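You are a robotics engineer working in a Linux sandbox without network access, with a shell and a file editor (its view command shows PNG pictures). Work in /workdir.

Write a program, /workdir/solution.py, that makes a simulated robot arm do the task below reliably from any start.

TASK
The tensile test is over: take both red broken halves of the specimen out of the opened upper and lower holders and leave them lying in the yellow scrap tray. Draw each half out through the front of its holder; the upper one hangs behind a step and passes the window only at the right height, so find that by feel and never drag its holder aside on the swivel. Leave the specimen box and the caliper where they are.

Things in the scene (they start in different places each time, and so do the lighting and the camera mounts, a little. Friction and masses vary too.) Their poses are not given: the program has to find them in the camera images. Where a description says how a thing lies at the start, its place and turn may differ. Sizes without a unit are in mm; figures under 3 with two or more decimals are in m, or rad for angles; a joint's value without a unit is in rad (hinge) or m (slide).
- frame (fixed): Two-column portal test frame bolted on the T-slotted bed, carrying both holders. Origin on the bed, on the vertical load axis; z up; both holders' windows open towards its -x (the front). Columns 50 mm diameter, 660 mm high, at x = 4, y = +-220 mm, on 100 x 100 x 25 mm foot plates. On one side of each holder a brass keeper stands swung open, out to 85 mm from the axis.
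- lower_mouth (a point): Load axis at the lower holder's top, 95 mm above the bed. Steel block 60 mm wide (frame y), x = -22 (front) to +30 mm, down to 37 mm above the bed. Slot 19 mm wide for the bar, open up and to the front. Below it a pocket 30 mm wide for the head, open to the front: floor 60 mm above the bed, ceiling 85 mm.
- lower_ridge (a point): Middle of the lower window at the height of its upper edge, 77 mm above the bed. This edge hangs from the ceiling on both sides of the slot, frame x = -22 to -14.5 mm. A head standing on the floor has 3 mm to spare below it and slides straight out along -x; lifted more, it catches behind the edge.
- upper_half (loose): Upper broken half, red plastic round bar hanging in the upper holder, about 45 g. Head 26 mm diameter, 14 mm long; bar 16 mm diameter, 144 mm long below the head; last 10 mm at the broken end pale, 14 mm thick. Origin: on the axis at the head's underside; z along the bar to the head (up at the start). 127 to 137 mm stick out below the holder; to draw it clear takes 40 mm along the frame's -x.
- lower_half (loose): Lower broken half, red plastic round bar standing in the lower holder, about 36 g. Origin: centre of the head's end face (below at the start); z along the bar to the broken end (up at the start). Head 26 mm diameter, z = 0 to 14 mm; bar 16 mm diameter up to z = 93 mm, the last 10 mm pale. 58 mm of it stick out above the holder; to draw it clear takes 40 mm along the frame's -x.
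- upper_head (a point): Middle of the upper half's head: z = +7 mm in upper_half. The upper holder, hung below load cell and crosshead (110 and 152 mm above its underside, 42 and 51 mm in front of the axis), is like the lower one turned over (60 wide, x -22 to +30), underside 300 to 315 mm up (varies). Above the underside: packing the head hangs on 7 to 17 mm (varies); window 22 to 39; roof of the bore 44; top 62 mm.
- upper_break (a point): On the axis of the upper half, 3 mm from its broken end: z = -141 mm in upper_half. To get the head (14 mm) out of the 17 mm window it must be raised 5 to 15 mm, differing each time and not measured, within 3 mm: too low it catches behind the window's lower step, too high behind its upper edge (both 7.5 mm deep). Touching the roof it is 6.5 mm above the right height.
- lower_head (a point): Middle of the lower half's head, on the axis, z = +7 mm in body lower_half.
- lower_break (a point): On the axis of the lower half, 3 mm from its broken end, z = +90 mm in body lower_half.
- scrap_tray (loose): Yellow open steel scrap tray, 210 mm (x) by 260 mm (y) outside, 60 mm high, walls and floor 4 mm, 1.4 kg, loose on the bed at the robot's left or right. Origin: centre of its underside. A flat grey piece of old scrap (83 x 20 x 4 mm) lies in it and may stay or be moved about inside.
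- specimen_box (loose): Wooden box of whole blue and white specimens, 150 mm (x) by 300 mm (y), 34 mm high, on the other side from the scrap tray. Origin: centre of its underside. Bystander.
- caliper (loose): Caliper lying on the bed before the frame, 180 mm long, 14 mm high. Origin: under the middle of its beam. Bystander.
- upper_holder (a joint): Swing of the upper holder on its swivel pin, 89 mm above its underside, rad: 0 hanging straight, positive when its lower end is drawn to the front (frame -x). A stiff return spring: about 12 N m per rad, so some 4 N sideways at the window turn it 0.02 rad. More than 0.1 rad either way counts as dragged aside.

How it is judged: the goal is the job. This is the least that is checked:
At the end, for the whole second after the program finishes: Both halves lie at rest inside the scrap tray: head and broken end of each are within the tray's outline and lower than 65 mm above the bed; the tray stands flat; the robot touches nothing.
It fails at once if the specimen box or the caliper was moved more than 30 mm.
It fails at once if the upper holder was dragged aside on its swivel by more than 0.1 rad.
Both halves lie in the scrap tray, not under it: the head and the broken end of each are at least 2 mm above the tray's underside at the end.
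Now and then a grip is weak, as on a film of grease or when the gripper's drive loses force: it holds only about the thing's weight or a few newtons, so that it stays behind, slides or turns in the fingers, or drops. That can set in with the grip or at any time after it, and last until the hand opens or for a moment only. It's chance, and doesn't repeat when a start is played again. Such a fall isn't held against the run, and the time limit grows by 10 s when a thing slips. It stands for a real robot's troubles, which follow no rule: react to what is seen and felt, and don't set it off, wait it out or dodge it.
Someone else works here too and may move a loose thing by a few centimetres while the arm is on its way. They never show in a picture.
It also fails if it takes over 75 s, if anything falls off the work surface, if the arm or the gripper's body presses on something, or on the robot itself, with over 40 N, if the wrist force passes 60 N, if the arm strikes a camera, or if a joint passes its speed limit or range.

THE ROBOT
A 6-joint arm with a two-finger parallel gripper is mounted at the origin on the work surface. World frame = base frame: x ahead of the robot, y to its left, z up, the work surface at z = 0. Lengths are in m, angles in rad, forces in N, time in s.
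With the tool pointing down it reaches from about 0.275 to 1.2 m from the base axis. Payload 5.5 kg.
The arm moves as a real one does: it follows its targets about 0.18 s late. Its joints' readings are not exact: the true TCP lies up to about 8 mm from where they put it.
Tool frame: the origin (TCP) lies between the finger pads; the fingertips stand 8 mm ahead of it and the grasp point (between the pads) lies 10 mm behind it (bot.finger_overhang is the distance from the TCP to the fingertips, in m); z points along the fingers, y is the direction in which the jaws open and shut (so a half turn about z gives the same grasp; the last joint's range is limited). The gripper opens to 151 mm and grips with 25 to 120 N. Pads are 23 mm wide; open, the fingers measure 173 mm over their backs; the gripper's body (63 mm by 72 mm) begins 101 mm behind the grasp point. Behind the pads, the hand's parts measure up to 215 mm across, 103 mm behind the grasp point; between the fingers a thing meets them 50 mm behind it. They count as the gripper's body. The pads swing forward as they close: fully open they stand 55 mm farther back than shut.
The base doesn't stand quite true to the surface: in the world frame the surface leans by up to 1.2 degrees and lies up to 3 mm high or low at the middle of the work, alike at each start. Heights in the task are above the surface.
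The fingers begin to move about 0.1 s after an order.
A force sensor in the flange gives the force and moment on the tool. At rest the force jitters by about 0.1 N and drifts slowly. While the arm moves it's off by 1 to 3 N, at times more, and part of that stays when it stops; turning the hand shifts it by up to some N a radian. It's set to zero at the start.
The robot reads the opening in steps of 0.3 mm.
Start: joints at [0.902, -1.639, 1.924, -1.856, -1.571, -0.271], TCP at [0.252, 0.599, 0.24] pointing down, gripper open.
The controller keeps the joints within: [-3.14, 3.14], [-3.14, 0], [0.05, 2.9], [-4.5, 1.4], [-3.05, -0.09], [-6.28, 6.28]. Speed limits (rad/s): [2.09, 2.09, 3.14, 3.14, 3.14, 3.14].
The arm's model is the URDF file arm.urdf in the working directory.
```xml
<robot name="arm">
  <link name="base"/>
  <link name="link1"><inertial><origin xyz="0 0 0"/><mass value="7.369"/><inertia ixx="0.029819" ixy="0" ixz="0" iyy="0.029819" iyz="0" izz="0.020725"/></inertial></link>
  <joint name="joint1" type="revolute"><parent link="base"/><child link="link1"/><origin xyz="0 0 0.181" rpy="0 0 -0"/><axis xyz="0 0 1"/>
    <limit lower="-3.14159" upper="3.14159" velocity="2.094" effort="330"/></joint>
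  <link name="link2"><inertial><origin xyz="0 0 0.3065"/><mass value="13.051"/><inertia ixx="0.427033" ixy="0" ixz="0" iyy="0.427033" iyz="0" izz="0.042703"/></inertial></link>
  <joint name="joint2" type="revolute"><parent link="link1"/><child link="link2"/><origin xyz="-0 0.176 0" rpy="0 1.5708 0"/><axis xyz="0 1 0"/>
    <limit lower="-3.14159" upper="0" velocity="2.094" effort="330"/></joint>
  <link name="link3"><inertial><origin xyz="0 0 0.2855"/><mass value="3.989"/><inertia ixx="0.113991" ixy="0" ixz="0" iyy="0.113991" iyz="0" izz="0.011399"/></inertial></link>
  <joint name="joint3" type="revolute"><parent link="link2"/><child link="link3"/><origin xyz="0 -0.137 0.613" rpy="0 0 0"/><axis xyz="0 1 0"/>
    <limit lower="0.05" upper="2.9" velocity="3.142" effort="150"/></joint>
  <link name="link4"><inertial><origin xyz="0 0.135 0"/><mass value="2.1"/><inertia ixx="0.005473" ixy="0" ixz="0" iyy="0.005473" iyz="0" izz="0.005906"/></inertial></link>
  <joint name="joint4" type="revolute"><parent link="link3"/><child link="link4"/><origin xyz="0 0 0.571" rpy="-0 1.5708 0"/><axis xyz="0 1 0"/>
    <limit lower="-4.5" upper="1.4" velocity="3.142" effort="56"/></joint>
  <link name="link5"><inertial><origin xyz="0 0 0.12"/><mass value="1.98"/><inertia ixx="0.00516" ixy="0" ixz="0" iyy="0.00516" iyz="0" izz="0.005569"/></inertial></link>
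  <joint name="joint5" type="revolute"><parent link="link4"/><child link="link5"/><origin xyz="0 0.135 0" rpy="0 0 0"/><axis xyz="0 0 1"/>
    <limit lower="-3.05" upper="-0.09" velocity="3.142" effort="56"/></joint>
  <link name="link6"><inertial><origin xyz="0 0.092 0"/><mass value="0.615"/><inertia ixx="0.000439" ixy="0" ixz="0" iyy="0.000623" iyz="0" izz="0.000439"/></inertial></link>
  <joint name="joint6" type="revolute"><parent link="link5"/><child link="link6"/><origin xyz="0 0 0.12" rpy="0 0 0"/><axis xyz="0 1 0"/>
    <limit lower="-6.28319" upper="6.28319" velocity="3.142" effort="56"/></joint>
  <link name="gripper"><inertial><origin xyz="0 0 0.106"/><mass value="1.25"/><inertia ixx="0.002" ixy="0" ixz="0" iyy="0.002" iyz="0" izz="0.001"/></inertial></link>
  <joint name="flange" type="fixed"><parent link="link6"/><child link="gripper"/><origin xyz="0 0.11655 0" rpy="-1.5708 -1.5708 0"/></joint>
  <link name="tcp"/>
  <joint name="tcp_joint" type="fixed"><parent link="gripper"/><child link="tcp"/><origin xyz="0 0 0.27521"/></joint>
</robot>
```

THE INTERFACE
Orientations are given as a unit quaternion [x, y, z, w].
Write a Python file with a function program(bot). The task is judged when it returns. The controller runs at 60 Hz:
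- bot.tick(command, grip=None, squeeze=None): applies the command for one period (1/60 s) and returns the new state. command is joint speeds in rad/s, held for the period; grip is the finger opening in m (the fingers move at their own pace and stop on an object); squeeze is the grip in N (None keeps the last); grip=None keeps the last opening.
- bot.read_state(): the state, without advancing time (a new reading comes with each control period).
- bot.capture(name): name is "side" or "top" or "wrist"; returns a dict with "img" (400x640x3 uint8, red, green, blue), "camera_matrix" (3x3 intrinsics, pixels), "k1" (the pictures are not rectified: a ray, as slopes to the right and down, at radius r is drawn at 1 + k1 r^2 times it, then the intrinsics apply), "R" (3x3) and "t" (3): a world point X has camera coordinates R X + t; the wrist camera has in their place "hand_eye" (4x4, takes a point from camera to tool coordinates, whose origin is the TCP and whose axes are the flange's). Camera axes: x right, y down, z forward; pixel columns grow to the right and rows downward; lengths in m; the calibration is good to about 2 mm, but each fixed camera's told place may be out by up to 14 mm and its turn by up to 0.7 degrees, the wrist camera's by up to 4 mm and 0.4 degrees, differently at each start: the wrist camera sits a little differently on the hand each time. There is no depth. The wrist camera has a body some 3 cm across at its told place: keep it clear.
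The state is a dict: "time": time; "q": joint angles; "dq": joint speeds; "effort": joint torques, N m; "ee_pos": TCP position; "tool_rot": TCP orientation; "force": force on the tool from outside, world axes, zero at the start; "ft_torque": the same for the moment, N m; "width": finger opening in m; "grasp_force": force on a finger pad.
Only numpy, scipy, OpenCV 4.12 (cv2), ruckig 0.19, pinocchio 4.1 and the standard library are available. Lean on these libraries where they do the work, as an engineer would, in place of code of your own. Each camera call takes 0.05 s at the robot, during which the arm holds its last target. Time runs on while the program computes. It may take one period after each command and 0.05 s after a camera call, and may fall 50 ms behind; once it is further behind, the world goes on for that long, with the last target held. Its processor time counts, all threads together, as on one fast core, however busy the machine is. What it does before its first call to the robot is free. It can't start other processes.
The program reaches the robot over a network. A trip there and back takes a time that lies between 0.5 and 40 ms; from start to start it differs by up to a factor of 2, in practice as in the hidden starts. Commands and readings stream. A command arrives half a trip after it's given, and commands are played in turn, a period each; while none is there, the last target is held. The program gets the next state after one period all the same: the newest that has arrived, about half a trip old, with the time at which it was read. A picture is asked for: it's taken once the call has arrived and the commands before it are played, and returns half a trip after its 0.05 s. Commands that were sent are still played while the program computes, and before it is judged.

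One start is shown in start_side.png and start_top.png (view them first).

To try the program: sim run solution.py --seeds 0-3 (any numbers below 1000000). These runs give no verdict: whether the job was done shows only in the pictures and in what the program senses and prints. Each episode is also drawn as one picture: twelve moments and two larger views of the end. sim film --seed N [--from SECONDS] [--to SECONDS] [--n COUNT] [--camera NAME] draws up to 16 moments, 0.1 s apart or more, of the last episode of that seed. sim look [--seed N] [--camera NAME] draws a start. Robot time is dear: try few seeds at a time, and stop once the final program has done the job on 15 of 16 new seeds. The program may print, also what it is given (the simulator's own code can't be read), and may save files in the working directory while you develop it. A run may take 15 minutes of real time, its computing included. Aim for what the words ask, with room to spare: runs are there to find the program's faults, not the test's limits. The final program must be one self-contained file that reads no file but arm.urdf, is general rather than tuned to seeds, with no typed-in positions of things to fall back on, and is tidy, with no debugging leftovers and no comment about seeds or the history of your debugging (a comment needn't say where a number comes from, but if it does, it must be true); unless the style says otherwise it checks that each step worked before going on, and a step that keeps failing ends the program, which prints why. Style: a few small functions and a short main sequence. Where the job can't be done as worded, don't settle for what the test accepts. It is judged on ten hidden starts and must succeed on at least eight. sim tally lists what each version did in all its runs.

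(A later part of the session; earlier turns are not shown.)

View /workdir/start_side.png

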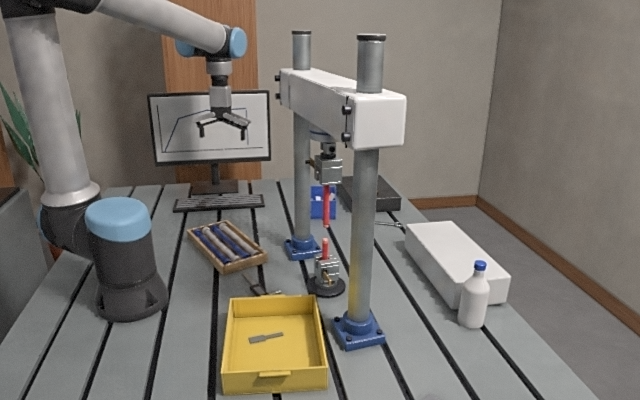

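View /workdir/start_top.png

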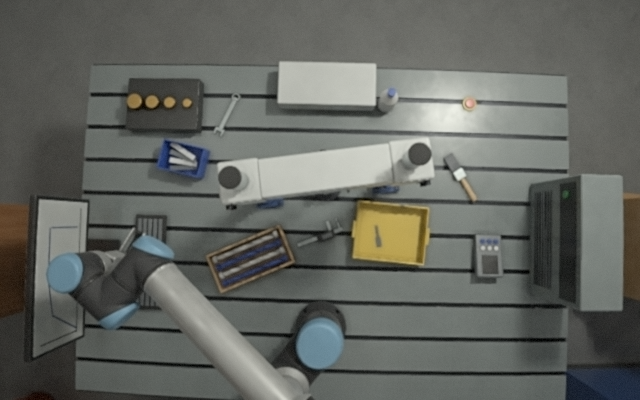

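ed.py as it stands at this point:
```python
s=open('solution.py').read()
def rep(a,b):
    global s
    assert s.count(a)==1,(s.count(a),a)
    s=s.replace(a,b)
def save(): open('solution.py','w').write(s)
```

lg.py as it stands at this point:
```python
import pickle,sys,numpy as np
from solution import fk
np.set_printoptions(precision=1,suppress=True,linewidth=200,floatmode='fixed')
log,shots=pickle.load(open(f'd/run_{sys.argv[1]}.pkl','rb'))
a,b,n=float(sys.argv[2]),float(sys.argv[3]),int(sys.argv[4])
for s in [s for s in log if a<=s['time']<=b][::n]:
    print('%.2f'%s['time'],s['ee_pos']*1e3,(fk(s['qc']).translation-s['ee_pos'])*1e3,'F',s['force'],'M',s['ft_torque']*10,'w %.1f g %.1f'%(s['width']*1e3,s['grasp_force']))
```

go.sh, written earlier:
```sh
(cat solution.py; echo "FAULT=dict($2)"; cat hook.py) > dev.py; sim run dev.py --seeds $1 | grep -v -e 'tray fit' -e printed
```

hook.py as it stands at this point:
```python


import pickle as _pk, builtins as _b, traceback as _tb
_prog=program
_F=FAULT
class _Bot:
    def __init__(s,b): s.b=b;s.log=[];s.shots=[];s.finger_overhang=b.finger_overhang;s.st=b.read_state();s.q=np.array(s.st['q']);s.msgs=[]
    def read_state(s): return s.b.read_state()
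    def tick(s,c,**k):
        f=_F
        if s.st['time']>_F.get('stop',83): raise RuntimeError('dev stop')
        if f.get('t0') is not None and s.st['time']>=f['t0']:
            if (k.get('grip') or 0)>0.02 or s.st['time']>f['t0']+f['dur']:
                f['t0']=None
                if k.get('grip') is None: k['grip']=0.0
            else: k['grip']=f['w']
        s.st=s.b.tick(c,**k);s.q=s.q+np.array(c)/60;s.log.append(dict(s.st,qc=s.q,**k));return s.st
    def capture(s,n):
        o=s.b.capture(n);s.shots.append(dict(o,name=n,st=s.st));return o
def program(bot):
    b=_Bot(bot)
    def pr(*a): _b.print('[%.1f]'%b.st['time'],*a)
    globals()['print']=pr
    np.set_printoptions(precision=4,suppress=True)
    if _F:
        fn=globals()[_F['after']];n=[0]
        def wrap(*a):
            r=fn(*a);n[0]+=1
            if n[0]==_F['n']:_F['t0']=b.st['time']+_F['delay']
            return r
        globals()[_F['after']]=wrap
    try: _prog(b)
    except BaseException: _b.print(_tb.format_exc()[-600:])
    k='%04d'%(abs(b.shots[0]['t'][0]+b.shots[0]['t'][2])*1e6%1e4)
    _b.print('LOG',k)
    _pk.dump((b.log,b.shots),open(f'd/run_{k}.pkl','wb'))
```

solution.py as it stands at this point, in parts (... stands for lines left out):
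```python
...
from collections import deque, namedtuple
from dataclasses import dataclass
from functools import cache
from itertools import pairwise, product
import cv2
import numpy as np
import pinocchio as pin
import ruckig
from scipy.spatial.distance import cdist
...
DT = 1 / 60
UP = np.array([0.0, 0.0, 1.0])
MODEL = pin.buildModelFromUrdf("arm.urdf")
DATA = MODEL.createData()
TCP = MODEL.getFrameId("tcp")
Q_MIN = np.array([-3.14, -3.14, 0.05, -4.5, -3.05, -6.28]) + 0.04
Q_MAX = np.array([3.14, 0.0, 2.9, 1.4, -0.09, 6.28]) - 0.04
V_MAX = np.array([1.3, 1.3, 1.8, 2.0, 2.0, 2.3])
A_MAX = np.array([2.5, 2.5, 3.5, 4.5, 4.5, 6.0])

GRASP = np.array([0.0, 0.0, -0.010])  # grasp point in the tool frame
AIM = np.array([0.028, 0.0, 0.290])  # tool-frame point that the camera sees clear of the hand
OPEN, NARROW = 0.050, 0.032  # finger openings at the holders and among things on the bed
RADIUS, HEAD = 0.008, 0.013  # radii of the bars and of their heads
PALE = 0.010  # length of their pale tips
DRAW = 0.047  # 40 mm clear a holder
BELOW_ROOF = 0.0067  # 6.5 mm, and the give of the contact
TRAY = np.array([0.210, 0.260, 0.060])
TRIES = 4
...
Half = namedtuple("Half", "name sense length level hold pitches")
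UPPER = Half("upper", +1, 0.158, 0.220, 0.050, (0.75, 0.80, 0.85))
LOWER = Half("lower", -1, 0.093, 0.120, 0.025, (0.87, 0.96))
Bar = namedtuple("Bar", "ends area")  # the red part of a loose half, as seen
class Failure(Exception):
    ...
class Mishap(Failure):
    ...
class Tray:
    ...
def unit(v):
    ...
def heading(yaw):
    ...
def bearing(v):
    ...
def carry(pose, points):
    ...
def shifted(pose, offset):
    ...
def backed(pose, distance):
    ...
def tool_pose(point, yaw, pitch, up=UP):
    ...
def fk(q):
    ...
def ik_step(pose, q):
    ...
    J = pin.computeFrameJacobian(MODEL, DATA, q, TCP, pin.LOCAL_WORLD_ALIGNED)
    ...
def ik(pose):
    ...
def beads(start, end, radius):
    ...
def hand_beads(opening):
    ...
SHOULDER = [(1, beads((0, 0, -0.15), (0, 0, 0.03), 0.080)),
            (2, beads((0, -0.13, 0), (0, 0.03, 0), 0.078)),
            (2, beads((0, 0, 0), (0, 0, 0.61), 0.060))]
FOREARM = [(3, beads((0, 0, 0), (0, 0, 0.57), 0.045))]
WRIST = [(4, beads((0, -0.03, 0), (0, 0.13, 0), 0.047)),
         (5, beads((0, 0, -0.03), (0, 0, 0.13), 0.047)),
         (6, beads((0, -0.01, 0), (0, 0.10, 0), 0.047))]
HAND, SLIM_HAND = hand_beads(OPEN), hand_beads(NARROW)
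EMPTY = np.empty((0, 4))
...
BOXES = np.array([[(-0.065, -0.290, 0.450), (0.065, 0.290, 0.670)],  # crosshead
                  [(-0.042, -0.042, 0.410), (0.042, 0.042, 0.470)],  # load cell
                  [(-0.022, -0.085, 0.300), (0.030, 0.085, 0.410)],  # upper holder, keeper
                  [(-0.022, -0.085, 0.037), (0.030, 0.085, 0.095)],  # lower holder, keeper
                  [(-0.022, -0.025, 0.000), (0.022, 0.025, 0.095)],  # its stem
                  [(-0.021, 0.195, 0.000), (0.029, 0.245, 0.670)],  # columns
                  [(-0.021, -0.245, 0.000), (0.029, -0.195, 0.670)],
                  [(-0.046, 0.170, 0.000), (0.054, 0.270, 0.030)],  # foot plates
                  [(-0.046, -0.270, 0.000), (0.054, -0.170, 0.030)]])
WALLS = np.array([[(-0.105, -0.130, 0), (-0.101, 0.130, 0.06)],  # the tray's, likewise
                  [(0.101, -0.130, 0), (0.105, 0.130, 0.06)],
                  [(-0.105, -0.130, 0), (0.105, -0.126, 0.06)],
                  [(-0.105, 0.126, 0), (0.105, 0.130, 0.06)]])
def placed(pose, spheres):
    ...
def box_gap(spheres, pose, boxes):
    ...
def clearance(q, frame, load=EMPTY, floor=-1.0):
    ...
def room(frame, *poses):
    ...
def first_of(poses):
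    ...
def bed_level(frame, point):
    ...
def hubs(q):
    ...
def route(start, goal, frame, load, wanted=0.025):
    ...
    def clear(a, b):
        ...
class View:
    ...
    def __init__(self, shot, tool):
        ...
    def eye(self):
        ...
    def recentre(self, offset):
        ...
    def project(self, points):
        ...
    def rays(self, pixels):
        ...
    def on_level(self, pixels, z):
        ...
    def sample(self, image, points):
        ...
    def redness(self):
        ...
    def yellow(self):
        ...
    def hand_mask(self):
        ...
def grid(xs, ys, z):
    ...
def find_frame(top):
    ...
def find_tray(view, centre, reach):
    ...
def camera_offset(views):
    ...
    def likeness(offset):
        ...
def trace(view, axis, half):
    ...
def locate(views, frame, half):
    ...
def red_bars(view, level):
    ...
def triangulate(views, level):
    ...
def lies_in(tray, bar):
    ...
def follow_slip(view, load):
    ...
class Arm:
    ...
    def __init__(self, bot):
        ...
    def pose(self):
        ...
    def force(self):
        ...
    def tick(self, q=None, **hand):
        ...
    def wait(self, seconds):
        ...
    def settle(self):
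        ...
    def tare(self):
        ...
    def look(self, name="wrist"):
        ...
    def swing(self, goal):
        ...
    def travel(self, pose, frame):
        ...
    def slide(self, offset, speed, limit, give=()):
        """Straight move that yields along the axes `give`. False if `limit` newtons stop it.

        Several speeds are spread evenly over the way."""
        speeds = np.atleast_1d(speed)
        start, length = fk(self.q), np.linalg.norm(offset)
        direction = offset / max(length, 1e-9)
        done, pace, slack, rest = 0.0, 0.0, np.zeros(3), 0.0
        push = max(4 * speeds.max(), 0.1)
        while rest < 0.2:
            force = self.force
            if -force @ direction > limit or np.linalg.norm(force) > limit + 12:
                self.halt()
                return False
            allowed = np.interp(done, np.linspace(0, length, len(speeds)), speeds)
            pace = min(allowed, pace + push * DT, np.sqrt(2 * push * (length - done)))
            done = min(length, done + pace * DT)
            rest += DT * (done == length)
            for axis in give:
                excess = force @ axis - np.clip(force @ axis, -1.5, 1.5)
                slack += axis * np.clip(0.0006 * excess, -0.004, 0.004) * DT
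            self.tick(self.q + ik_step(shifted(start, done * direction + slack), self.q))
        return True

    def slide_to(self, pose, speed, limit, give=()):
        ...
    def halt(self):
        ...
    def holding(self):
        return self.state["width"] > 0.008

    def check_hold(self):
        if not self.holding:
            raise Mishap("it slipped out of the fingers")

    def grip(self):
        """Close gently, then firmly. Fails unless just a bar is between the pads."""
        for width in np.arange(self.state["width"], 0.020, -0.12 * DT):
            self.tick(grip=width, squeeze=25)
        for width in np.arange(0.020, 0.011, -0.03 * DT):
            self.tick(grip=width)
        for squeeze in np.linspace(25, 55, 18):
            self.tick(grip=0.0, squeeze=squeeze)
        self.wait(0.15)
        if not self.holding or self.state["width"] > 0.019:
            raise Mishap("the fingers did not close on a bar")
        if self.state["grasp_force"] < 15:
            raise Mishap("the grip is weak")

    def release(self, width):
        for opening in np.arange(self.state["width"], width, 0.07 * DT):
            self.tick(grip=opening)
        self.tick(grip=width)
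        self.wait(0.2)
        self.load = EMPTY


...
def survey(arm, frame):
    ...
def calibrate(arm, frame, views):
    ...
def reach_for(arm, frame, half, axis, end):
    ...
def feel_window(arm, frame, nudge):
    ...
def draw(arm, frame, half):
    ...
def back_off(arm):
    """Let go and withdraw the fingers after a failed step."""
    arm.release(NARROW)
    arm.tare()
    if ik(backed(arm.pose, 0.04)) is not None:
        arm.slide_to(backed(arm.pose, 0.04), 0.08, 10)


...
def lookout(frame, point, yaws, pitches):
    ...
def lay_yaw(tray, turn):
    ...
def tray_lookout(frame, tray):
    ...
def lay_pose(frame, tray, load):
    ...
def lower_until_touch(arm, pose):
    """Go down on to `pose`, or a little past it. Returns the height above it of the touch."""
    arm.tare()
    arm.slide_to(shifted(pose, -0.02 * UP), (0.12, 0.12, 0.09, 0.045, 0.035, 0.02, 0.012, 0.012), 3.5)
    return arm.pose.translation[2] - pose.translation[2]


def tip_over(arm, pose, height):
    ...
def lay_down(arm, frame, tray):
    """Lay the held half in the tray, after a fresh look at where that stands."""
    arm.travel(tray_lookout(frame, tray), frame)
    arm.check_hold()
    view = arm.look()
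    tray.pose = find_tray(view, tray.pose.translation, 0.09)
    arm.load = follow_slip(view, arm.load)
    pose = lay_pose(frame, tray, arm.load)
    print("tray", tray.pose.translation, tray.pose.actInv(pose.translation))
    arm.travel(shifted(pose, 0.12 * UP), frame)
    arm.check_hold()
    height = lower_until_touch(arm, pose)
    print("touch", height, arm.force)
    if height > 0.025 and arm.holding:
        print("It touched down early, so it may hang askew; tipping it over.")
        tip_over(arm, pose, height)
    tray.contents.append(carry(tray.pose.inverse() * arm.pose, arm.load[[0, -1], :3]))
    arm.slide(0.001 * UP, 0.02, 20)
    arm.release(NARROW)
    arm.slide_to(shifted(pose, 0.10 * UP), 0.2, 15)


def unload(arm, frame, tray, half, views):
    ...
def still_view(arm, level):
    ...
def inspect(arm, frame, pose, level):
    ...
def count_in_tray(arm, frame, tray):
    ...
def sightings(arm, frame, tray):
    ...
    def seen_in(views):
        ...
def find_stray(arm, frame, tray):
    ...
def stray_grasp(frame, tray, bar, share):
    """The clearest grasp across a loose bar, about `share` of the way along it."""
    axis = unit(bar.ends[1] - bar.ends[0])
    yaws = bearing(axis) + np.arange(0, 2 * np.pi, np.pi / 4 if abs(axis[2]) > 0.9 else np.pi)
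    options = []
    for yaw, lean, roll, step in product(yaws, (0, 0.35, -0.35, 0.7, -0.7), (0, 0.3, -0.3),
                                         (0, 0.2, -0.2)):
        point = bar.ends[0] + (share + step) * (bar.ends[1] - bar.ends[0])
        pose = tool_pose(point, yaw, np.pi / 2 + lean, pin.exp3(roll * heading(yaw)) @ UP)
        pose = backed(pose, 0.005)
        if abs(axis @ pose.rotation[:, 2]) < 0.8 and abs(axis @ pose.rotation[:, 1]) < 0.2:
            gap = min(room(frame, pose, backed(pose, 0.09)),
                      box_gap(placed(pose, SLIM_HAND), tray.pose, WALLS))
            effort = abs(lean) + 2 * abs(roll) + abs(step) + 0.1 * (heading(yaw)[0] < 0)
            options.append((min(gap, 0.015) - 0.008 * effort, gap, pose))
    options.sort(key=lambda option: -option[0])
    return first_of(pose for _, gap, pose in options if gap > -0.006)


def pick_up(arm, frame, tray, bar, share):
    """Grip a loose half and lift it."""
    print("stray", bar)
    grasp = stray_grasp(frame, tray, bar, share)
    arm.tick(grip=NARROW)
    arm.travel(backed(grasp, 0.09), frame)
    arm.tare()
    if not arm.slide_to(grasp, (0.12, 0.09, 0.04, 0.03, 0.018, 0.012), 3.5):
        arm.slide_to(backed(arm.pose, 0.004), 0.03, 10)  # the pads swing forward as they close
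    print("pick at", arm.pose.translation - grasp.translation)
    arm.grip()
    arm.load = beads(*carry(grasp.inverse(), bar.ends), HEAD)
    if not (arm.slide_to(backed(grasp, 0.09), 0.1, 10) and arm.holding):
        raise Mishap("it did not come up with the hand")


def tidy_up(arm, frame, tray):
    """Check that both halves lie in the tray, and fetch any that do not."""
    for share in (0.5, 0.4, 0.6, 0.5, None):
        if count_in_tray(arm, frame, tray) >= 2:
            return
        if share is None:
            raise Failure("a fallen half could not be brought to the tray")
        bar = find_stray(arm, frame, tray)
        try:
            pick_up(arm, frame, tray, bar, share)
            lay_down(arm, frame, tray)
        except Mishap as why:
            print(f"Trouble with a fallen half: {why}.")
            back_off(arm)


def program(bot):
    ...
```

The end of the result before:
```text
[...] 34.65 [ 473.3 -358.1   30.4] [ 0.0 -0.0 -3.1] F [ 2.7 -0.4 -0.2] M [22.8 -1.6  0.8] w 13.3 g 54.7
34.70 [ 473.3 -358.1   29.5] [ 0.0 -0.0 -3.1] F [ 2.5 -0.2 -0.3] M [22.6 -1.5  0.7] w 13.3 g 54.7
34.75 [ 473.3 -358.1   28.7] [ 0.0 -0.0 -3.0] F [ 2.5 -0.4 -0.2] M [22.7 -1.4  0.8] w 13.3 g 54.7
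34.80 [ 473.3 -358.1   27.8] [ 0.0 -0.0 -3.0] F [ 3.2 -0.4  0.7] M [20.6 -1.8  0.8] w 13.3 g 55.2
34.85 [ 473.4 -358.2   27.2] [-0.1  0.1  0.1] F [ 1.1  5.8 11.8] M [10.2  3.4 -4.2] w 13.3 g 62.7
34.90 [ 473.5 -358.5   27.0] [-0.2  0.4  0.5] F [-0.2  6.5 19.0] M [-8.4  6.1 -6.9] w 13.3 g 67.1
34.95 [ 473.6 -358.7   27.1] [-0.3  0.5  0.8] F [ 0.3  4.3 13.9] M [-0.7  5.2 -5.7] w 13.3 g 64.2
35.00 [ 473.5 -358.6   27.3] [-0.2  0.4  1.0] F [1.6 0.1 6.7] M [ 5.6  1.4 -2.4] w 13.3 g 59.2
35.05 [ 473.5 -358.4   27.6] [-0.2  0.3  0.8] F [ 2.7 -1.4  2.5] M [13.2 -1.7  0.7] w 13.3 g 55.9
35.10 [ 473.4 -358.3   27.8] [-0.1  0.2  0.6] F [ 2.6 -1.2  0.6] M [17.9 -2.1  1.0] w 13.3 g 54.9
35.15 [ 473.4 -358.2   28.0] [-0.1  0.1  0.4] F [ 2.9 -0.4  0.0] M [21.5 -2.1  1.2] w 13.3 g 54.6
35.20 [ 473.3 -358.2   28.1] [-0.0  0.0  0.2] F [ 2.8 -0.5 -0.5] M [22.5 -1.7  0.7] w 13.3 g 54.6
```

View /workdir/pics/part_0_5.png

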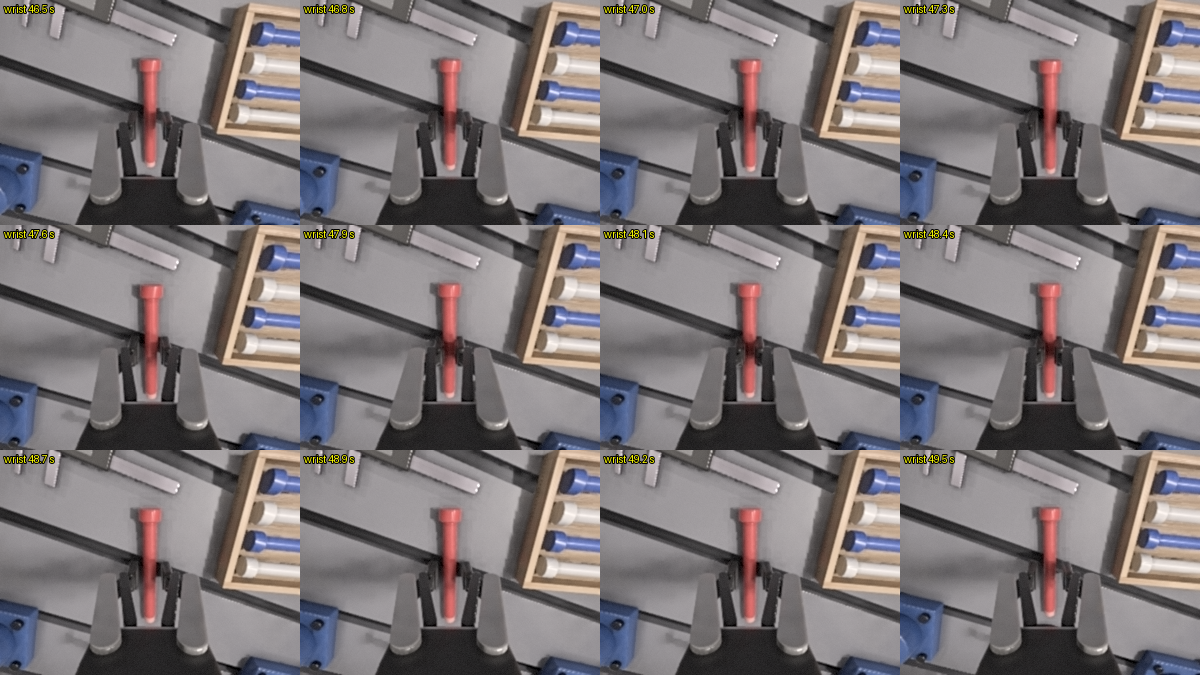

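```bash
cd /workdir; python3 - <<'E'
import ed
from ed import rep,save
rep('''            if -force @ direction > limit or np.linalg.norm(force) > limit + 12:
''','''            if -force @ direction > limit or np.linalg.norm(np.cross(force, direction)) > limit + 12:
''')
rep('''    if not arm.slide_to(grasp, (0.12, 0.09, 0.04, 0.03, 0.018, 0.012), 3.5):
        arm.slide_to(backed(arm.pose, 0.004), 0.03, 10)  # the pads swing forward as they close
''','''    if not arm.slide_to(grasp, (0.09, 0.06, 0.025, 0.018, 0.012, 0.008, 0.008), 3):
        arm.slide_to(backed(arm.pose, 0.0035), 0.03, 30)  # the pads swing forward as they close
    arm.settle()
''')
rep("room(frame, pose, backed(pose, 0.09))","room(frame, pose, backed(pose, 0.07))")
rep("arm.travel(backed(grasp, 0.09), frame)","arm.travel(backed(grasp, 0.07), frame)")
rep('''    if not (arm.slide_to(backed(grasp, 0.09), 0.1, 10) and arm.holding):''','''    if not (arm.slide_to(backed(grasp, 0.07), 0.1, 10) and arm.holding):''')
rep("(0.12, 0.12, 0.09, 0.045, 0.035, 0.02, 0.012, 0.012), 3.5)","(0.14, 0.14, 0.09, 0.04, 0.025, 0.016, 0.01, 0.01), 3)")
rep("arm.slide(0.001 * UP, 0.02, 20)","arm.slide(0.001 * UP, 0.02, 30)")
rep("arm.slide_to(backed(arm.pose, 0.04), 0.08, 10)","arm.slide_to(backed(arm.pose, 0.04), 0.08, 8)")
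a=ed.s.index('def tidy_up(');b=ed.s.index('def program')
ed.s=ed.s[:a]+'''def fetch_stray(arm, frame, tray):
    for share in (0.5, 0.4, 0.6):
        try:
            return pick_up(arm, frame, tray, find_stray(arm, frame, tray), share)
        except Mishap as why:
            print(f"Trouble picking up a fallen half: {why}.")
            back_off(arm)
    raise Failure("a fallen half could not be picked up")


def tidy_up(arm, frame, tray):
    """Check that both halves lie in the tray, and fetch any that do not."""
    fetched = 0
    while count_in_tray(arm, frame, tray) < 2:
        if fetched == TRIES:
            raise Failure("the halves keep ending up outside the tray")
        fetched += 1
        fetch_stray(arm, frame, tray)
        try:
            lay_down(arm, frame, tray)
        except Mishap as why:
            print(f"Trouble carrying a fallen half: {why}.")
            arm.release(NARROW)


'''+ed.s[b:]
save()
E
cat > weak.py <<'E'
import pickle,glob,numpy as np,sys
for f in ([f'd/run_{k}.pkl' for k in sys.argv[1:]] or glob.glob('d/run_*')):
    log,_=pickle.load(open(f,'rb'));g=1;t0=0;o=[]
    for s in log:
        if s.get('grip') is not None:
            g=s['grip']
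            if g>0:t0=s['time']
        if g==0 and s['time']>t0+.6 and s['grasp_force']<40:o.append((round(s['time'],1),round(s['grasp_force'],1),round(s['width']*1e3,1)))
    print(f,len(o),o[::max(1,len(o)//5)])
E
python3 weak.py; sed -i "s/'stop',83/'stop',74.5/" hook.py
sh go.sh 5 "after='draw',n=1,delay=0,dur=.5,w=.03"; sh go.sh 7 "after='draw',n=1,delay=0,dur=99,w=.01603"
```

```text
d/run_7203.pkl 0 []
d/run_7636.pkl 127 [(8.6, 8.6, 15.6), (9.0, 8.6, 15.6), (9.4, 8.6, 15.6), (9.8, 8.6, 15.6), (10.3, 8.6, 15.6), (10.7, 8.5, 15.6)]
d/run_7673.pkl 177 [(15.1, 0.0, 0.0), (15.6, 0.0, 0.0), (48.2, 26.5, 13.3), (48.8, 27.3, 13.3), (49.4, 27.3, 13.3), (50.0, 27.3, 13.3)]
d/run_2808.pkl 0 []
d/run_4736.pkl 0 []
d/run_2364.pkl 44 [(10.7, 21.4, 14.6), (10.8, 9.6, 15.3), (10.9, 9.5, 15.3), (11.1, 9.5, 15.3), (11.2, 9.5, 15.3), (11.3, 9.5, 15.3)]
d/run_0442.pkl 0 []
seed 5: ran (75.93 s, 0.4 s of it while the program computed)
  peaks (forces smoothed over 0.04 s; joint_speed as a share of its limit): {'wrist_N': 29.15, 'joint_speed': 0.73}
    [0.1] frame [0.62   0.1577 0.    ] 0.08314123188844125 tray [ 0.4913 -0.3321  0.    ]
    [4.0] offset -0.0010000000000000122 0.7487490234234833
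    [4.0] up [-0.0311 -0.0001  0.9995] [0.6356 0.1582 0.1178] 0.1561956307495439
    [5.6] fix [-0.0333  0.33    0.1843] pitch 0.7189882337300242 7.674973423665854e-05
    [10.2] roof [0.6388 0.1591 0.2416] [ 1.428   0.4089 -4.3549]
    [13.9] slid 0.0009999999999999454
    [16.0] Trouble with the upper half: it slipped out of the fingers.
    [21.0] To be picked up later: the upper half is not in its holder.
    [22.4] fix [ 0.0004 -0.2172  0.5706] pitch 0.8389875035507246 7.674973423665854e-05
    [30.5] tray [ 0.5033 -0.3441 -0.0014] [-0.03   -0.014   0.0177]
    [35.3] touch 0.010917456692318875 [-1.3634  4.4477  8.9684]
    [40.0] bars [([[-0.029, 0.015, 0.019], [-0.026, -0.071, 0.029]], 1538)]
    [40.3] sighting [0.4805 0.1152 0.0153]
    [43.8] stray Bar(ends=array([[0.4162, 0.0889, 0.0088],
           [0.564 , 0.1418, 0.0061]]), area=np.float64(0.0031430543263726543))
    [49.5] pick at [ 0.0001 -0.0001  0.0132]
    [50.3] Trouble picking up a fallen half: the grip is weak.
    [52.4] sighting [0.4465 0.0997 0.0153]
    [55.6] stray Bar(ends=array([[0.4159, 0.0875, 0.0078],
           [0.5587, 0.1379, 0.0097]]), area=np.float64(0.0030144681310786113))
    [61.5] pick at [ 0.0001 -0.0001  0.0119]
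    [65.2] tray [ 0.5025 -0.3561 -0.0014] [0.0246 0.0138 0.015 ]
    [72.0] touch 0.016900423797936825 [-0.0854  0.1891  4.0513]
    line 534, in travel
        self.swing(q)
        ~~~~~~~~~~^^^
      File "/workdir/dev.py", line 525, in swing
        self.tick(np.array(path.at_time(min(t, path.duration))[0]))
        ~~~~~~~~~^^^^^^^^^^^^^^^^^^^^^^^^^^^^^^^^^^^^^^^^^^^^^^^^^^
      File "/workdir/dev.py", line 488, in tick
        self.state = self.bot.tick((q - self.q) / DT, **hand)
                     ~~~~~~~~~~~~~^^^^^^^^^^^^^^^^^^^^^^^^^^^
      File "/workdir/dev.py", line 941, in tick
        if s.st['time']>_F.get('stop',74.5): raise RuntimeError('dev stop')
                                             ^^^^^^^^^^^^^^^^^^^^^^^^^^^^^^
    RuntimeError: dev stop
    
    LOG 7673
seed 5 drawn, picture: /workdir/pics/film_25_5.png
1 run
seed 7: ran (70.26 s, 0.42 s of it while the program computed)
  peaks (forces smoothed over 0.04 s; joint_speed as a share of its limit): {'wrist_N': 36.64, 'joint_speed': 0.73}
    [0.1] frame [ 0.677  -0.1042  0.    ] -0.08145204430587083 tray [0.4142 0.2953 0.    ]
    [4.1] offset 0.0009999999999999835 0.7702732844498622
    [4.1] up [-0.0241  0.0127  0.9996] [ 0.6902 -0.1084  0.1273] 0.16547392007301637
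    [5.7] fix [-0.028  -0.4596 -0.3688] pitch 0.7249246355268117 0.0002690378198226817
    [11.2] roof [ 0.6944 -0.1078  0.2453] [ 0.6999 -0.2861 -5.198 ]
    [14.9] slid 0.002999999999999947
    [16.8] slid -0.03500000000000002
    [16.8] tray [0.423  0.3024 0.0006] [0.0267 0.0315 0.0172]
    [22.0] touch 0.005118329812373569 [-0.5685 -0.2147  6.1591]
    [25.5] fix [-0.0549 -0.7143 -0.1219] pitch 0.844910702398068 0.0002690378198226817
    [33.6] tray [0.4234 0.3064 0.0006] [-0.0288  0.0141  0.0177]
    [39.1] touch 0.00053065180910572 [0.0383 0.8273 5.0547]
    [43.7] bars [([[-0.03, -0.011, 0.009], [-0.036, 0.074, 0.017]], 1546)]
    [44.0] sighting [0.4053 0.0737 0.0245]
    [47.3] stray Bar(ends=array([[0.2952, 0.1125, 0.0091],
           [0.4437, 0.0664, 0.0151]]), area=np.float64(0.0032071557301350966))
    [53.7] pick at [ 0.     -0.      0.0069]
    [57.1] tray [0.4234 0.3064 0.0006] [ 0.0301 -0.0002  0.015 ]
    [62.6] touch 0.005240438506727372 [ 0.2179 -0.0599  3.9145]
    [68.8] bars [([[0.092, -0.065, 0.014], [0.047, 0.084, 0.018]], 2824), ([[-0.03, -0.01, 0.009], [-0.036, 0.074, 0.018]], 1556)]
    [68.8] Both halves lie in the scrap tray.
    LOG 2364
seed 7 drawn, picture: /workdir/pics/film_26_7.png
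1 run
```

```bash
cd /workdir; cat > pk.py <<'E'
import pickle,sys,numpy as np
for k in sys.argv[1:]:
    log,_=pickle.load(open(f'd/run_{k}.pkl','rb'));F=np.array([s['force'] for s in log]);t=[s['time'] for s in log]
    d=np.r_[np.zeros(15),np.linalg.norm(F[15:]-F[:-15],axis=1)];o=[]
    while d.max()>9:
        i=d.argmax();o.append((round(t[i],1),round(float(d[i]))));d[max(0,i-50):i+50]=0
    print(k,sorted(o))
E
python3 pk.py 7673 2364; python3 weak.py 7673 2364; python3 lg.py 7673 48.9 50.6 4; python3 lg.py 2364 52.5 54.8 4
```

View /workdir/pics/film_26_7.png

```text
7673 [(35.6, 18), (49.2, 31), (50.0, 10), (61.0, 35), (62.7, 12)]
2364 [(22.0, 15), (39.4, 17), (53.2, 45)]
d/run_7673.pkl 56 [(15.1, 0.0, 0.0), (15.2, 0.0, 0.0), (15.4, 0.0, 0.0), (15.6, 0.0, 0.0), (15.8, 0.0, 0.0), (16.0, 0.0, 0.0)]
d/run_2364.pkl 0 []
48.90 [490.2 115.3  12.2] [-0.1  0.1  0.2] F [-8.9 -6.1 18.7] M [-9.9 32.1 -3.5] w 31.8 g 9.1
48.97 [490.3 115.1  12.1] [-0.2  0.2  0.7] F [-13.3  -5.4  25.0] M [-7.6 48.9 -4.4] w 31.8 g 12.4
49.03 [490.2 115.3  12.3] [-0.1  0.1  1.5] F [-6.1 -5.0  9.7] M [-4.1 20.9 -2.9] w 31.8 g 4.7
49.10 [490.1 115.3  12.6] [ 0.1 -0.0  2.4] F [-0.7 -5.2 -0.2] M [-3.7  0.2 -1.9] w 31.8 g 0.0
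49.17 [490.1 115.3  13.3] [ 0.1 -0.0  2.4] F [-0.1 -5.2 -0.1] M [-3.6  0.1 -1.8] w 31.8 g 0.0
49.23 [490.2 115.3  14.2] [ 0.0 -0.0  1.5] F [-0.1 -4.7 -0.3] M [-3.2  0.0 -1.6] w 31.8 g 0.0
49.30 [490.2 115.3  14.9] [-0.0  0.0  0.8] F [-0.3 -5.5  0.0] M [-3.7  0.3 -1.9] w 31.8 g 0.0
49.37 [490.2 115.3  15.4] [-0.0  0.0  0.4] F [-0.5 -5.3 -0.2] M [-3.5  0.1 -1.9] w 31.8 g 0.0
49.43 [490.2 115.3  15.6] [-0.0  0.0  0.2] F [-0.4 -5.4 -0.1] M [-3.6  0.1 -1.9] w 31.8 g 0.0
49.50 [490.2 115.3  15.7] [-0.0  0.0  0.1] F [-0.4 -5.8 -0.1] M [-3.8  0.2 -1.9] w 31.8 g 0.0
49.57 [490.2 115.3  15.7] [-0.0 -0.0  0.0] F [-0.5 -5.5 -0.3] M [-3.8  0.3 -2.1] w 31.8 g 0.0
49.63 [490.2 115.3  15.7] [0.0 0.0 0.0] F [-0.8 -5.6 -0.3] M [-3.7  0.4 -2.0] w 27.9 g 0.0
49.70 [490.2 115.3  15.7] [ 0.0 -0.0  0.0] F [-0.6 -5.5 -0.4] M [-3.6  0.2 -2.1] w 20.5 g 0.0
49.77 [490.2 115.3  15.7] [-0.0  0.0 -0.0] F [-0.7 -5.4 -0.1] M [-2.6  0.7 -2.0] w 17.9 g 0.1
49.83 [490.2 115.3  15.7] [0.0 0.0 0.0] F [-0.6 -6.0 -0.1] M [-5.2 -0.1 -1.8] w 15.9 g 0.6
49.90 [490.2 115.3  15.8] [-0.1  0.0 -0.1] F [-2.3 -5.5  4.8] M [-4.1  6.2 -1.9] w 14.3 g 18.3
49.97 [490.5 115.2  16.0] [-0.3  0.1 -0.2] F [-2.2 -5.6  7.7] M [-4.6  7.0 -1.9] w 13.0 g 34.0
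50.03 [490.5 115.2  16.0] [-0.4  0.1 -0.3] F [-2.9 -5.8  8.5] M [-5.0  9.2 -2.0] w 12.3 g 41.1
50.10 [490.6 115.2  16.1] [-0.4  0.1 -0.4] F [-0.5 -5.9  4.6] M [-5.4  0.2 -1.9] w 12.3 g 43.2
50.17 [490.4 115.2  15.9] [-0.2  0.0 -0.1] F [-0.8 -5.2 -0.1] M [-3.6  0.1 -1.9] w 15.3 g 8.8
50.23 [490.2 115.3  15.7] [-0.0  0.0 -0.0] F [-0.4 -5.3  0.7] M [-3.9 -0.3 -1.8] w 15.6 g 3.5
50.30 [490.2 115.3  15.7] [-0.0  0.0 -0.0] F [-0.4 -5.4  0.9] M [-3.8 -0.1 -1.8] w 15.6 g 3.5
50.37 [490.2 115.3  15.7] [-0.0  0.0 -0.0] F [-0.5 -5.5  0.7] M [-4.0 -0.2 -2.0] w 15.6 g 3.5
50.43 [490.2 115.3  15.7] [-0.0  0.0 -0.0] F [-0.5 -5.6  0.7] M [-3.7  0.0 -1.7] w 15.6 g 3.5
50.50 [490.3 115.3  15.8] [-0.1  0.0 -0.1] F [-0.8 -5.3 -0.0] M [-3.7  0.2 -1.9] w 19.2 g 0.0
50.57 [490.2 115.3  15.7] [-0.0  0.0 -0.0] F [-0.4 -5.3  0.0] M [-3.7  0.1 -2.0] w 24.0 g 0.0
52.51 [369.4  89.5  15.2] [ 0.0  0.0 -1.5] F [-3.4  0.2  0.3] M [-0.3  0.7 -0.2] w 31.8 g 0.0
52.58 [369.4  89.5  14.7] [ 0.0 -0.0 -1.5] F [-3.5  0.3  0.5] M [-0.4  0.8 -0.4] w 31.8 g 0.0
52.64 [369.4  89.5  14.1] [ 0.0  0.0 -1.5] F [-3.8  1.1  0.5] M [-0.2  0.6 -0.3] w 31.8 g 0.0
52.71 [369.4  89.5  13.6] [ 0.0 -0.0 -1.5] F [-3.6  1.0 -0.3] M [-0.1  0.5 -0.3] w 31.8 g 0.0
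52.77 [369.4  89.5  13.1] [ 0.0  0.0 -1.5] F [-3.3  1.0 -0.6] M [-0.2  0.4 -0.4] w 31.8 g 0.0
52.84 [369.4  89.5  12.5] [ 0.0 -0.0 -1.5] F [-3.5  0.9 -0.3] M [-0.1  0.6 -0.3] w 31.8 g 0.0
52.91 [369.4  89.5  12.0] [ 0.0 -0.0 -1.5] F [-3.2  0.7 -0.4] M [-0.2  0.5 -0.3] w 31.8 g 0.0
52.98 [369.4  89.5  11.5] [ 0.0  0.0 -1.5] F [-3.4  0.7 -0.2] M [-0.3  0.5 -0.2] w 31.8 g 0.0
53.04 [369.4  89.5  10.9] [-0.0  0.0 -1.5] F [-3.7  0.7  0.0] M [-0.1  0.6 -0.2] w 31.8 g 0.0
53.11 [369.5  89.4  10.6] [-0.1  0.0  0.2] F [-16.0   3.6  25.7] M [ 7.6 51.5 -1.2] w 32.2 g 12.9
53.17 [369.5  89.4  10.6] [-0.1  0.0  0.6] F [-21.6   4.8  33.2] M [12.1 72.5 -1.5] w 32.2 g 16.8
53.24 [369.5  89.4  10.7] [-0.1  0.0  1.5] F [-11.1   2.6  12.9] M [ 4.3 30.4 -1.3] w 32.2 g 6.4
53.31 [369.4  89.5  11.0] [ 0.0 -0.0  2.4] F [-3.8  0.8 -0.3] M [-0.2  0.7 -0.3] w 31.8 g 0.0
53.38 [369.4  89.5  11.7] [ 0.0 -0.0  2.4] F [-3.6  1.2 -0.2] M [-0.1  0.5 -0.3] w 31.8 g 0.0
53.44 [369.4  89.5  12.6] [ 0.0 -0.0  1.5] F [-3.6  0.9 -0.2] M [-0.1  0.7 -0.3] w 31.8 g 0.0
53.51 [369.5  89.4  13.3] [-0.0 -0.0  0.8] F [-3.7  1.2  0.4] M [-0.3  0.7 -0.3] w 31.8 g 0.0
53.58 [369.5  89.4  13.7] [-0.0  0.0  0.4] F [-3.6  0.7  0.5] M [-0.0  0.6 -0.3] w 31.8 g 0.0
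53.64 [369.5  89.4  14.0] [-0.1  0.0  0.1] F [-3.7  0.9  0.7] M [-0.3  0.7 -0.3] w 31.8 g 0.0
53.71 [369.5  89.4  14.0] [-0.0  0.0  0.1] F [-3.9  0.8  0.4] M [-0.3  0.7 -0.4] w 31.8 g 0.0
53.77 [369.5  89.4  14.1] [0.0 0.0 0.0] F [-3.8  0.7  0.5] M [-0.2  0.7 -0.3] w 31.8 g 0.0
53.84 [369.5  89.4  14.1] [-0.0 -0.0  0.0] F [-4.0  0.5  0.3] M [-0.2  0.7 -0.3] w 29.6 g 0.0
53.91 [369.5  89.4  14.1] [-0.0 -0.0 -0.0] F [-3.9  1.0  0.3] M [-0.2  0.8 -0.2] w 21.8 g 0.0
53.98 [369.4  89.4  14.1] [ 0.0 -0.0  0.0] F [-3.8  0.7  0.4] M [-0.5  1.0 -0.4] w 18.5 g 0.0
54.04 [369.5  89.4  14.1] [-0.0  0.0 -0.0] F [-3.9  0.7  0.4] M [-0.3  0.9 -0.2] w 16.2 g 0.0
54.11 [369.5  89.4  14.1] [-0.0  0.0 -0.0] F [-4.1  1.0  2.0] M [ 0.4  1.9 -0.3] w 14.6 g 15.1
54.17 [369.6  89.4  14.2] [-0.1  0.0 -0.1] F [-4.1  1.2  2.0] M [ 0.7  2.1 -0.2] w 13.3 g 32.4
54.24 [369.6  89.4  14.2] [-0.1  0.0 -0.1] F [-4.2  1.1  2.1] M [ 1.0  2.2 -0.3] w 13.0 g 39.5
54.31 [369.6  89.4  14.2] [-0.1  0.0 -0.1] F [-4.1  1.2  2.4] M [ 1.2  2.4 -0.3] w 12.3 g 46.8
54.38 [369.6  89.4  14.2] [-0.1  0.0 -0.1] F [-3.9  1.0  2.9] M [ 1.3  2.5 -0.3] w 11.7 g 54.1
54.44 [369.6  89.4  14.2] [-0.1  0.0 -0.1] F [-4.3  1.2  2.7] M [ 1.2  3.0 -0.2] w 11.7 g 55.8
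54.51 [369.6  89.4  14.2] [-0.1  0.0 -0.1] F [-4.3  1.2  2.7] M [ 1.1  3.0 -0.2] w 11.7 g 55.8
54.58 [369.6  89.4  14.3] [-0.2  0.0  0.2] F [-4.1  1.0  2.9] M [ 1.3  3.1 -0.4] w 11.7 g 55.8
54.64 [369.6  89.4  14.3] [-0.1  0.0  2.2] F [-4.0  0.9  2.7] M [ 1.2  2.5 -0.3] w 11.7 g 55.8
54.71 [369.5  89.4  14.6] [-0.0  0.0  5.6] F [-4.1  0.9  0.7] M [-0.4  1.7 -0.5] w 11.7 g 55.7
54.77 [369.3  89.5  15.8] [ 0.1 -0.0  9.9] F [-3.5  0.5 -1.7] M [-0.1  0.6 -0.4] w 11.7 g 55.6
```

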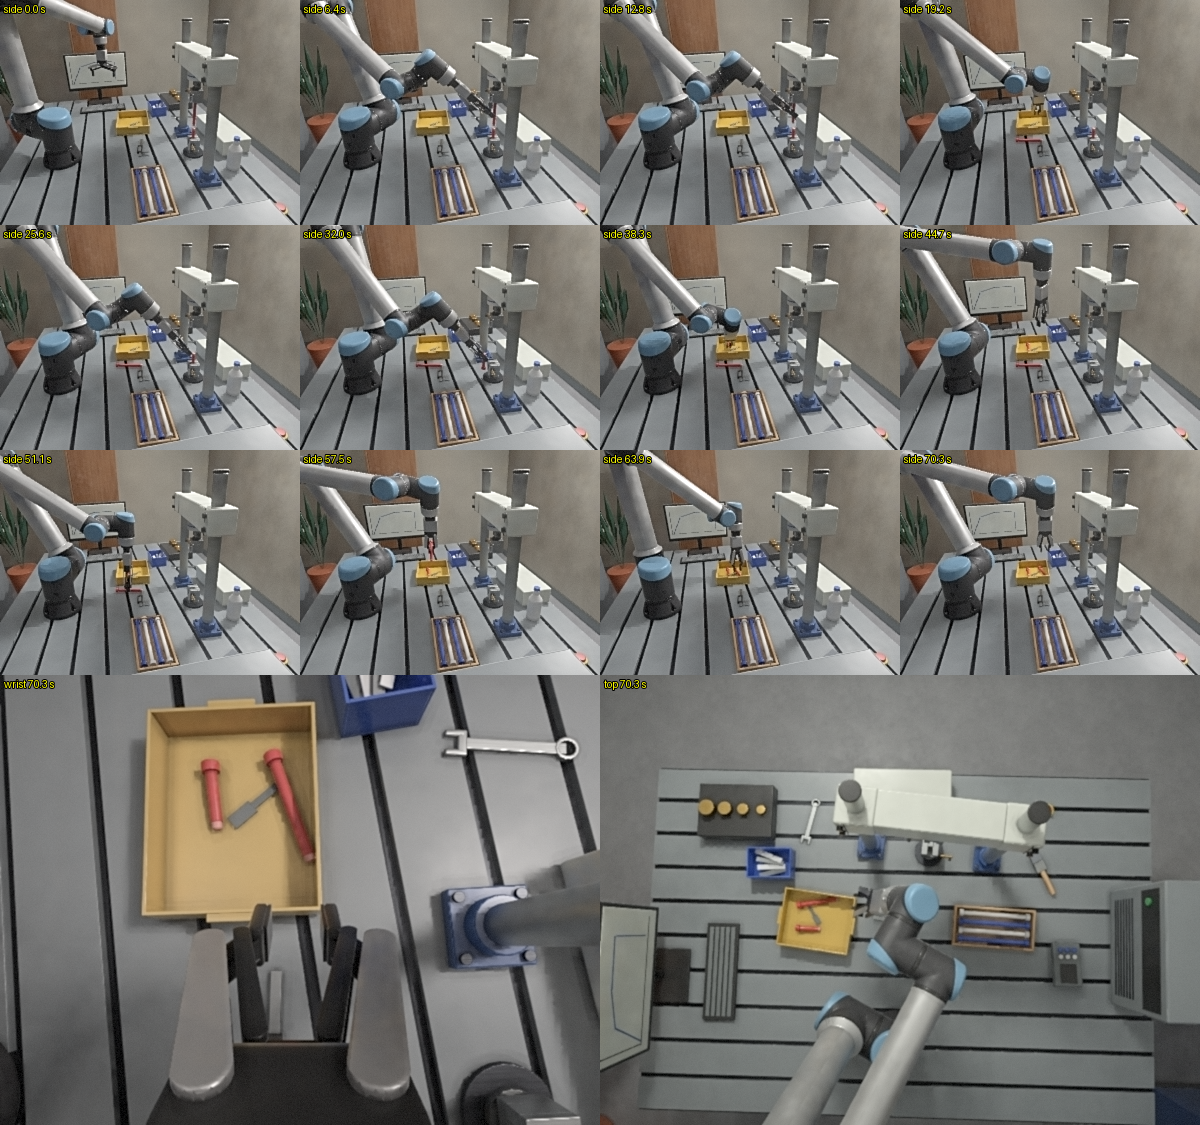

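```bash
cd /workdir; python3 - <<'E'
import ed
from ed import rep,save
rep("(0.09, 0.06, 0.025, 0.018, 0.012, 0.008, 0.008), 3)","(0.1, 0.1, 0.06, 0.025, 0.014, 0.007, 0.005, 0.005), 2.5)")
rep("[1.3, 1.3, 1.8, 2.0, 2.0, 2.3]","[1.5, 1.5, 2.1, 2.3, 2.3, 2.4]")
rep("[2.5, 2.5, 3.5, 4.5, 4.5, 6.0]","[3.3, 3.3, 4.5, 6.0, 6.0, 8.0]")
a=ed.s.index('    def grip(self)');b=ed.s.index('    def release(')
ed.s=ed.s[:a]+'''    def close(self):
        """Close gently, then firmly."""
        for width in np.arange(self.state["width"], 0.020, -0.12 * DT):
            self.tick(grip=width, squeeze=25)
        for width in np.arange(0.020, 0.011, -0.03 * DT):
            self.tick(grip=width, squeeze=25)
        for squeeze in np.linspace(25, 55, 18):
            self.tick(grip=0.0, squeeze=squeeze)
        self.wait(0.15)

    def grip(self):
        """Take hold of the bar between the fingers, anew if the pads report too little force."""
        for _ in range(TRIES):
            self.close()
            if not self.holding or self.state["width"] > 0.019:
                raise Mishap("the fingers did not close on a bar")
            if self.state["grasp_force"] > 15:
                return
            print("The grip is weak; gripping again.")
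            self.release(NARROW)
        raise Mishap("the grip stays weak")

'''+ed.s[b:]
save()
E
sh go.sh 8 "after='draw',n=1,delay=1.2,dur=99,w=.015965"; sh go.sh 9 "after='draw',n=2,delay=1.2,dur=99,w=.015965"; sh go.sh 10 "after='feel_window',n=1,delay=0,dur=.5,w=.0162"
```

```text
seed 8: ran (43.48 s, 0.23 s of it while the program computed)
  peaks (forces smoothed over 0.04 s; joint_speed as a share of its limit): {'wrist_N': 12.25, 'joint_speed': 0.76}
    [0.1] frame [0.6185 0.0795 0.    ] 0.11591637629251729 tray [ 0.428  -0.4059  0.    ]
    [3.9] offset 0.0009999999999999835 0.6157029321456282
    [3.9] up [-0.0322  0.0058  0.9995] [0.6301 0.0795 0.1243] 0.16259289085362416
    [5.3] fix [-0.017   0.2319 -0.3218] pitch 0.7186379553871737 0.0002987040880244596
    [10.5] roof [0.6331 0.0813 0.248 ] [ 0.1518 -0.5279 -4.2764]
    [14.3] slid 0.0019999999999999393
    [16.1] slid 0.03999999999999991
    [16.1] tray [ 0.4272 -0.4139  0.0059] [ 0.0425 -0.0171  0.0172]
    [21.3] touch 0.005114834084672323 [-0.8148  1.4547  5.6875]
    [25.6] fix [-0.0028 -0.0246  0.1789] pitch 0.838627124106793 0.0002987040880244596
    [33.6] tray [ 0.4312 -0.4143  0.0059] [-0.029  -0.014   0.0177]
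    [37.5] touch 0.022632394714065817 [-1.5863  0.2268  5.0062]
    [42.1] bars [([[-0.024, 0.071, 0.015], [0.026, -0.073, 0.022]], 2493), ([[-0.042, 0.009, 0.014], [-0.041, -0.077, 0.022]], 1492)]
    [42.1] Both halves lie in the scrap tray.
    LOG 5671
seed 8 drawn, picture: /workdir/pics/film_27_8.png
1 run
seed 9: ran (74.26 s, 0.32 s of it while the program computed)
  peaks (forces smoothed over 0.04 s; joint_speed as a share of its limit): {'wrist_N': 16.75, 'joint_speed': 0.76}
    [0.1] frame [ 0.614  -0.1031  0.    ] 0.02702044918726476 tray [0.4373 0.4097 0.    ]
    [4.3] offset -0.0016000000000000111 0.8168244227312623
    [4.3] up [-0.0348  0.0087  0.9994] [ 0.6117 -0.1142  0.124 ] 0.16261439953824414
    [5.7] fix [ 0.0105  0.1058 -0.389 ] pitch 0.7154539654742677 0.0003338870677107586
    [8.5] The grip is weak; gripping again.
    [12.2] roof [ 0.6144 -0.1128  0.2548] [ 0.3307 -0.078  -4.1276]
    [16.0] slid -0.035000000000000024
    [18.4] slid 0.0019999999999999463
    [18.4] tray [ 0.4247  0.421  -0.0011] [-0.0283  0.0316  0.0172]
    [23.8] touch 0.0022030850589855946 [-2.8293 -3.4959  9.0869]
    [28.0] fix [ 0.019  -0.2441 -0.3549] pitch 0.8354428811100009 0.0003338870677107586
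    [36.2] tray [ 0.4247  0.421  -0.0011] [0.0402 0.0151 0.0177]
    [41.7] touch 0.0028747604275525217 [-2.0275 -1.5852  5.8383]
    [46.4] bars [([[-0.032, -0.078, 0.021], [-0.024, 0.07, 0.018]], 1855)]
    [46.7] sighting [0.4031 0.2287 0.0217]
    [49.9] stray Bar(ends=array([[0.3847, 0.1855, 0.0171],
           [0.4005, 0.2682, 0.0084]]), area=np.float64(0.0014885472823797795))
    [57.6] pick at [0.0002 0.     0.0057]
    [61.7] tray [ 0.4247  0.421  -0.0011] [ 0.0294 -0.0507  0.0152]
    [67.3] touch 0.00987258790792895 [-0.4523  0.2845  4.5055]
    [72.8] bars [([[-0.032, -0.078, 0.022], [-0.024, 0.071, 0.018]], 1897), ([[0.054, -0.021, 0.028], [0.006, -0.087, 0.019]], 1014)]
    [72.8] Both halves lie in the scrap tray.
    LOG 3302
seed 9 drawn, picture: /workdir/pics/film_28_9.png
1 run
seed 10: ran (48.55 s, 0.25 s of it while the program computed)
  peaks (forces smoothed over 0.04 s; joint_speed as a share of its limit): {'wrist_N': 9.65, 'joint_speed': 0.76}
    [0.1] frame [ 0.5675 -0.1039  0.    ] -0.14382755413644843 tray [ 0.3336 -0.297   0.    ]
    [3.9] offset 0.002599999999999981 0.6778288846550586
    [3.9] up [-0.0251  0.0134  0.9996] [ 0.5799 -0.1132  0.1257] 0.1640173984282513
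    [5.4] fix [-0.0728 -0.3208  0.9784] pitch 0.7231727828024115 0.0002584729695032095
    [10.0] roof [ 0.5838 -0.1128  0.2536] [-0.0015 -0.3317 -4.1182]
    [12.1] The upper half caught; going back. [5.3241 1.4735 1.128 ] [-0.0112  0.0017  0.0074]
    [14.8] roof [ 0.582  -0.1123  0.2609] [-3.6969  0.7394 -4.9898]
    [18.5] slid 0.007999999999999945
    [20.2] slid 0.006999999999999951
    [20.2] tray [ 0.3428 -0.3081  0.0072] [ 0.0267 -0.0315  0.0172]
    [25.6] touch 0.002911903721296308 [-0.3086  0.0512  4.5906]
    [29.1] fix [-0.0709 -0.3895  0.5418] pitch 0.8431615963608321 0.0002584729695032095
    [37.1] tray [ 0.3432 -0.3121  0.0072] [-0.0289 -0.0141  0.0177]
    [42.4] touch 0.003952479705516557 [-0.3602  0.6935  5.0283]
    [47.2] bars [([[0.04, 0.08, 0.012], [0.024, -0.072, 0.013]], 2202), ([[-0.023, 0.01, 0.005], [-0.032, -0.073, 0.015]], 1475)]
    [47.2] Both halves lie in the scrap tray.
    LOG 2536
seed 10 drawn, picture: /workdir/pics/film_29_10.png
1 run
```

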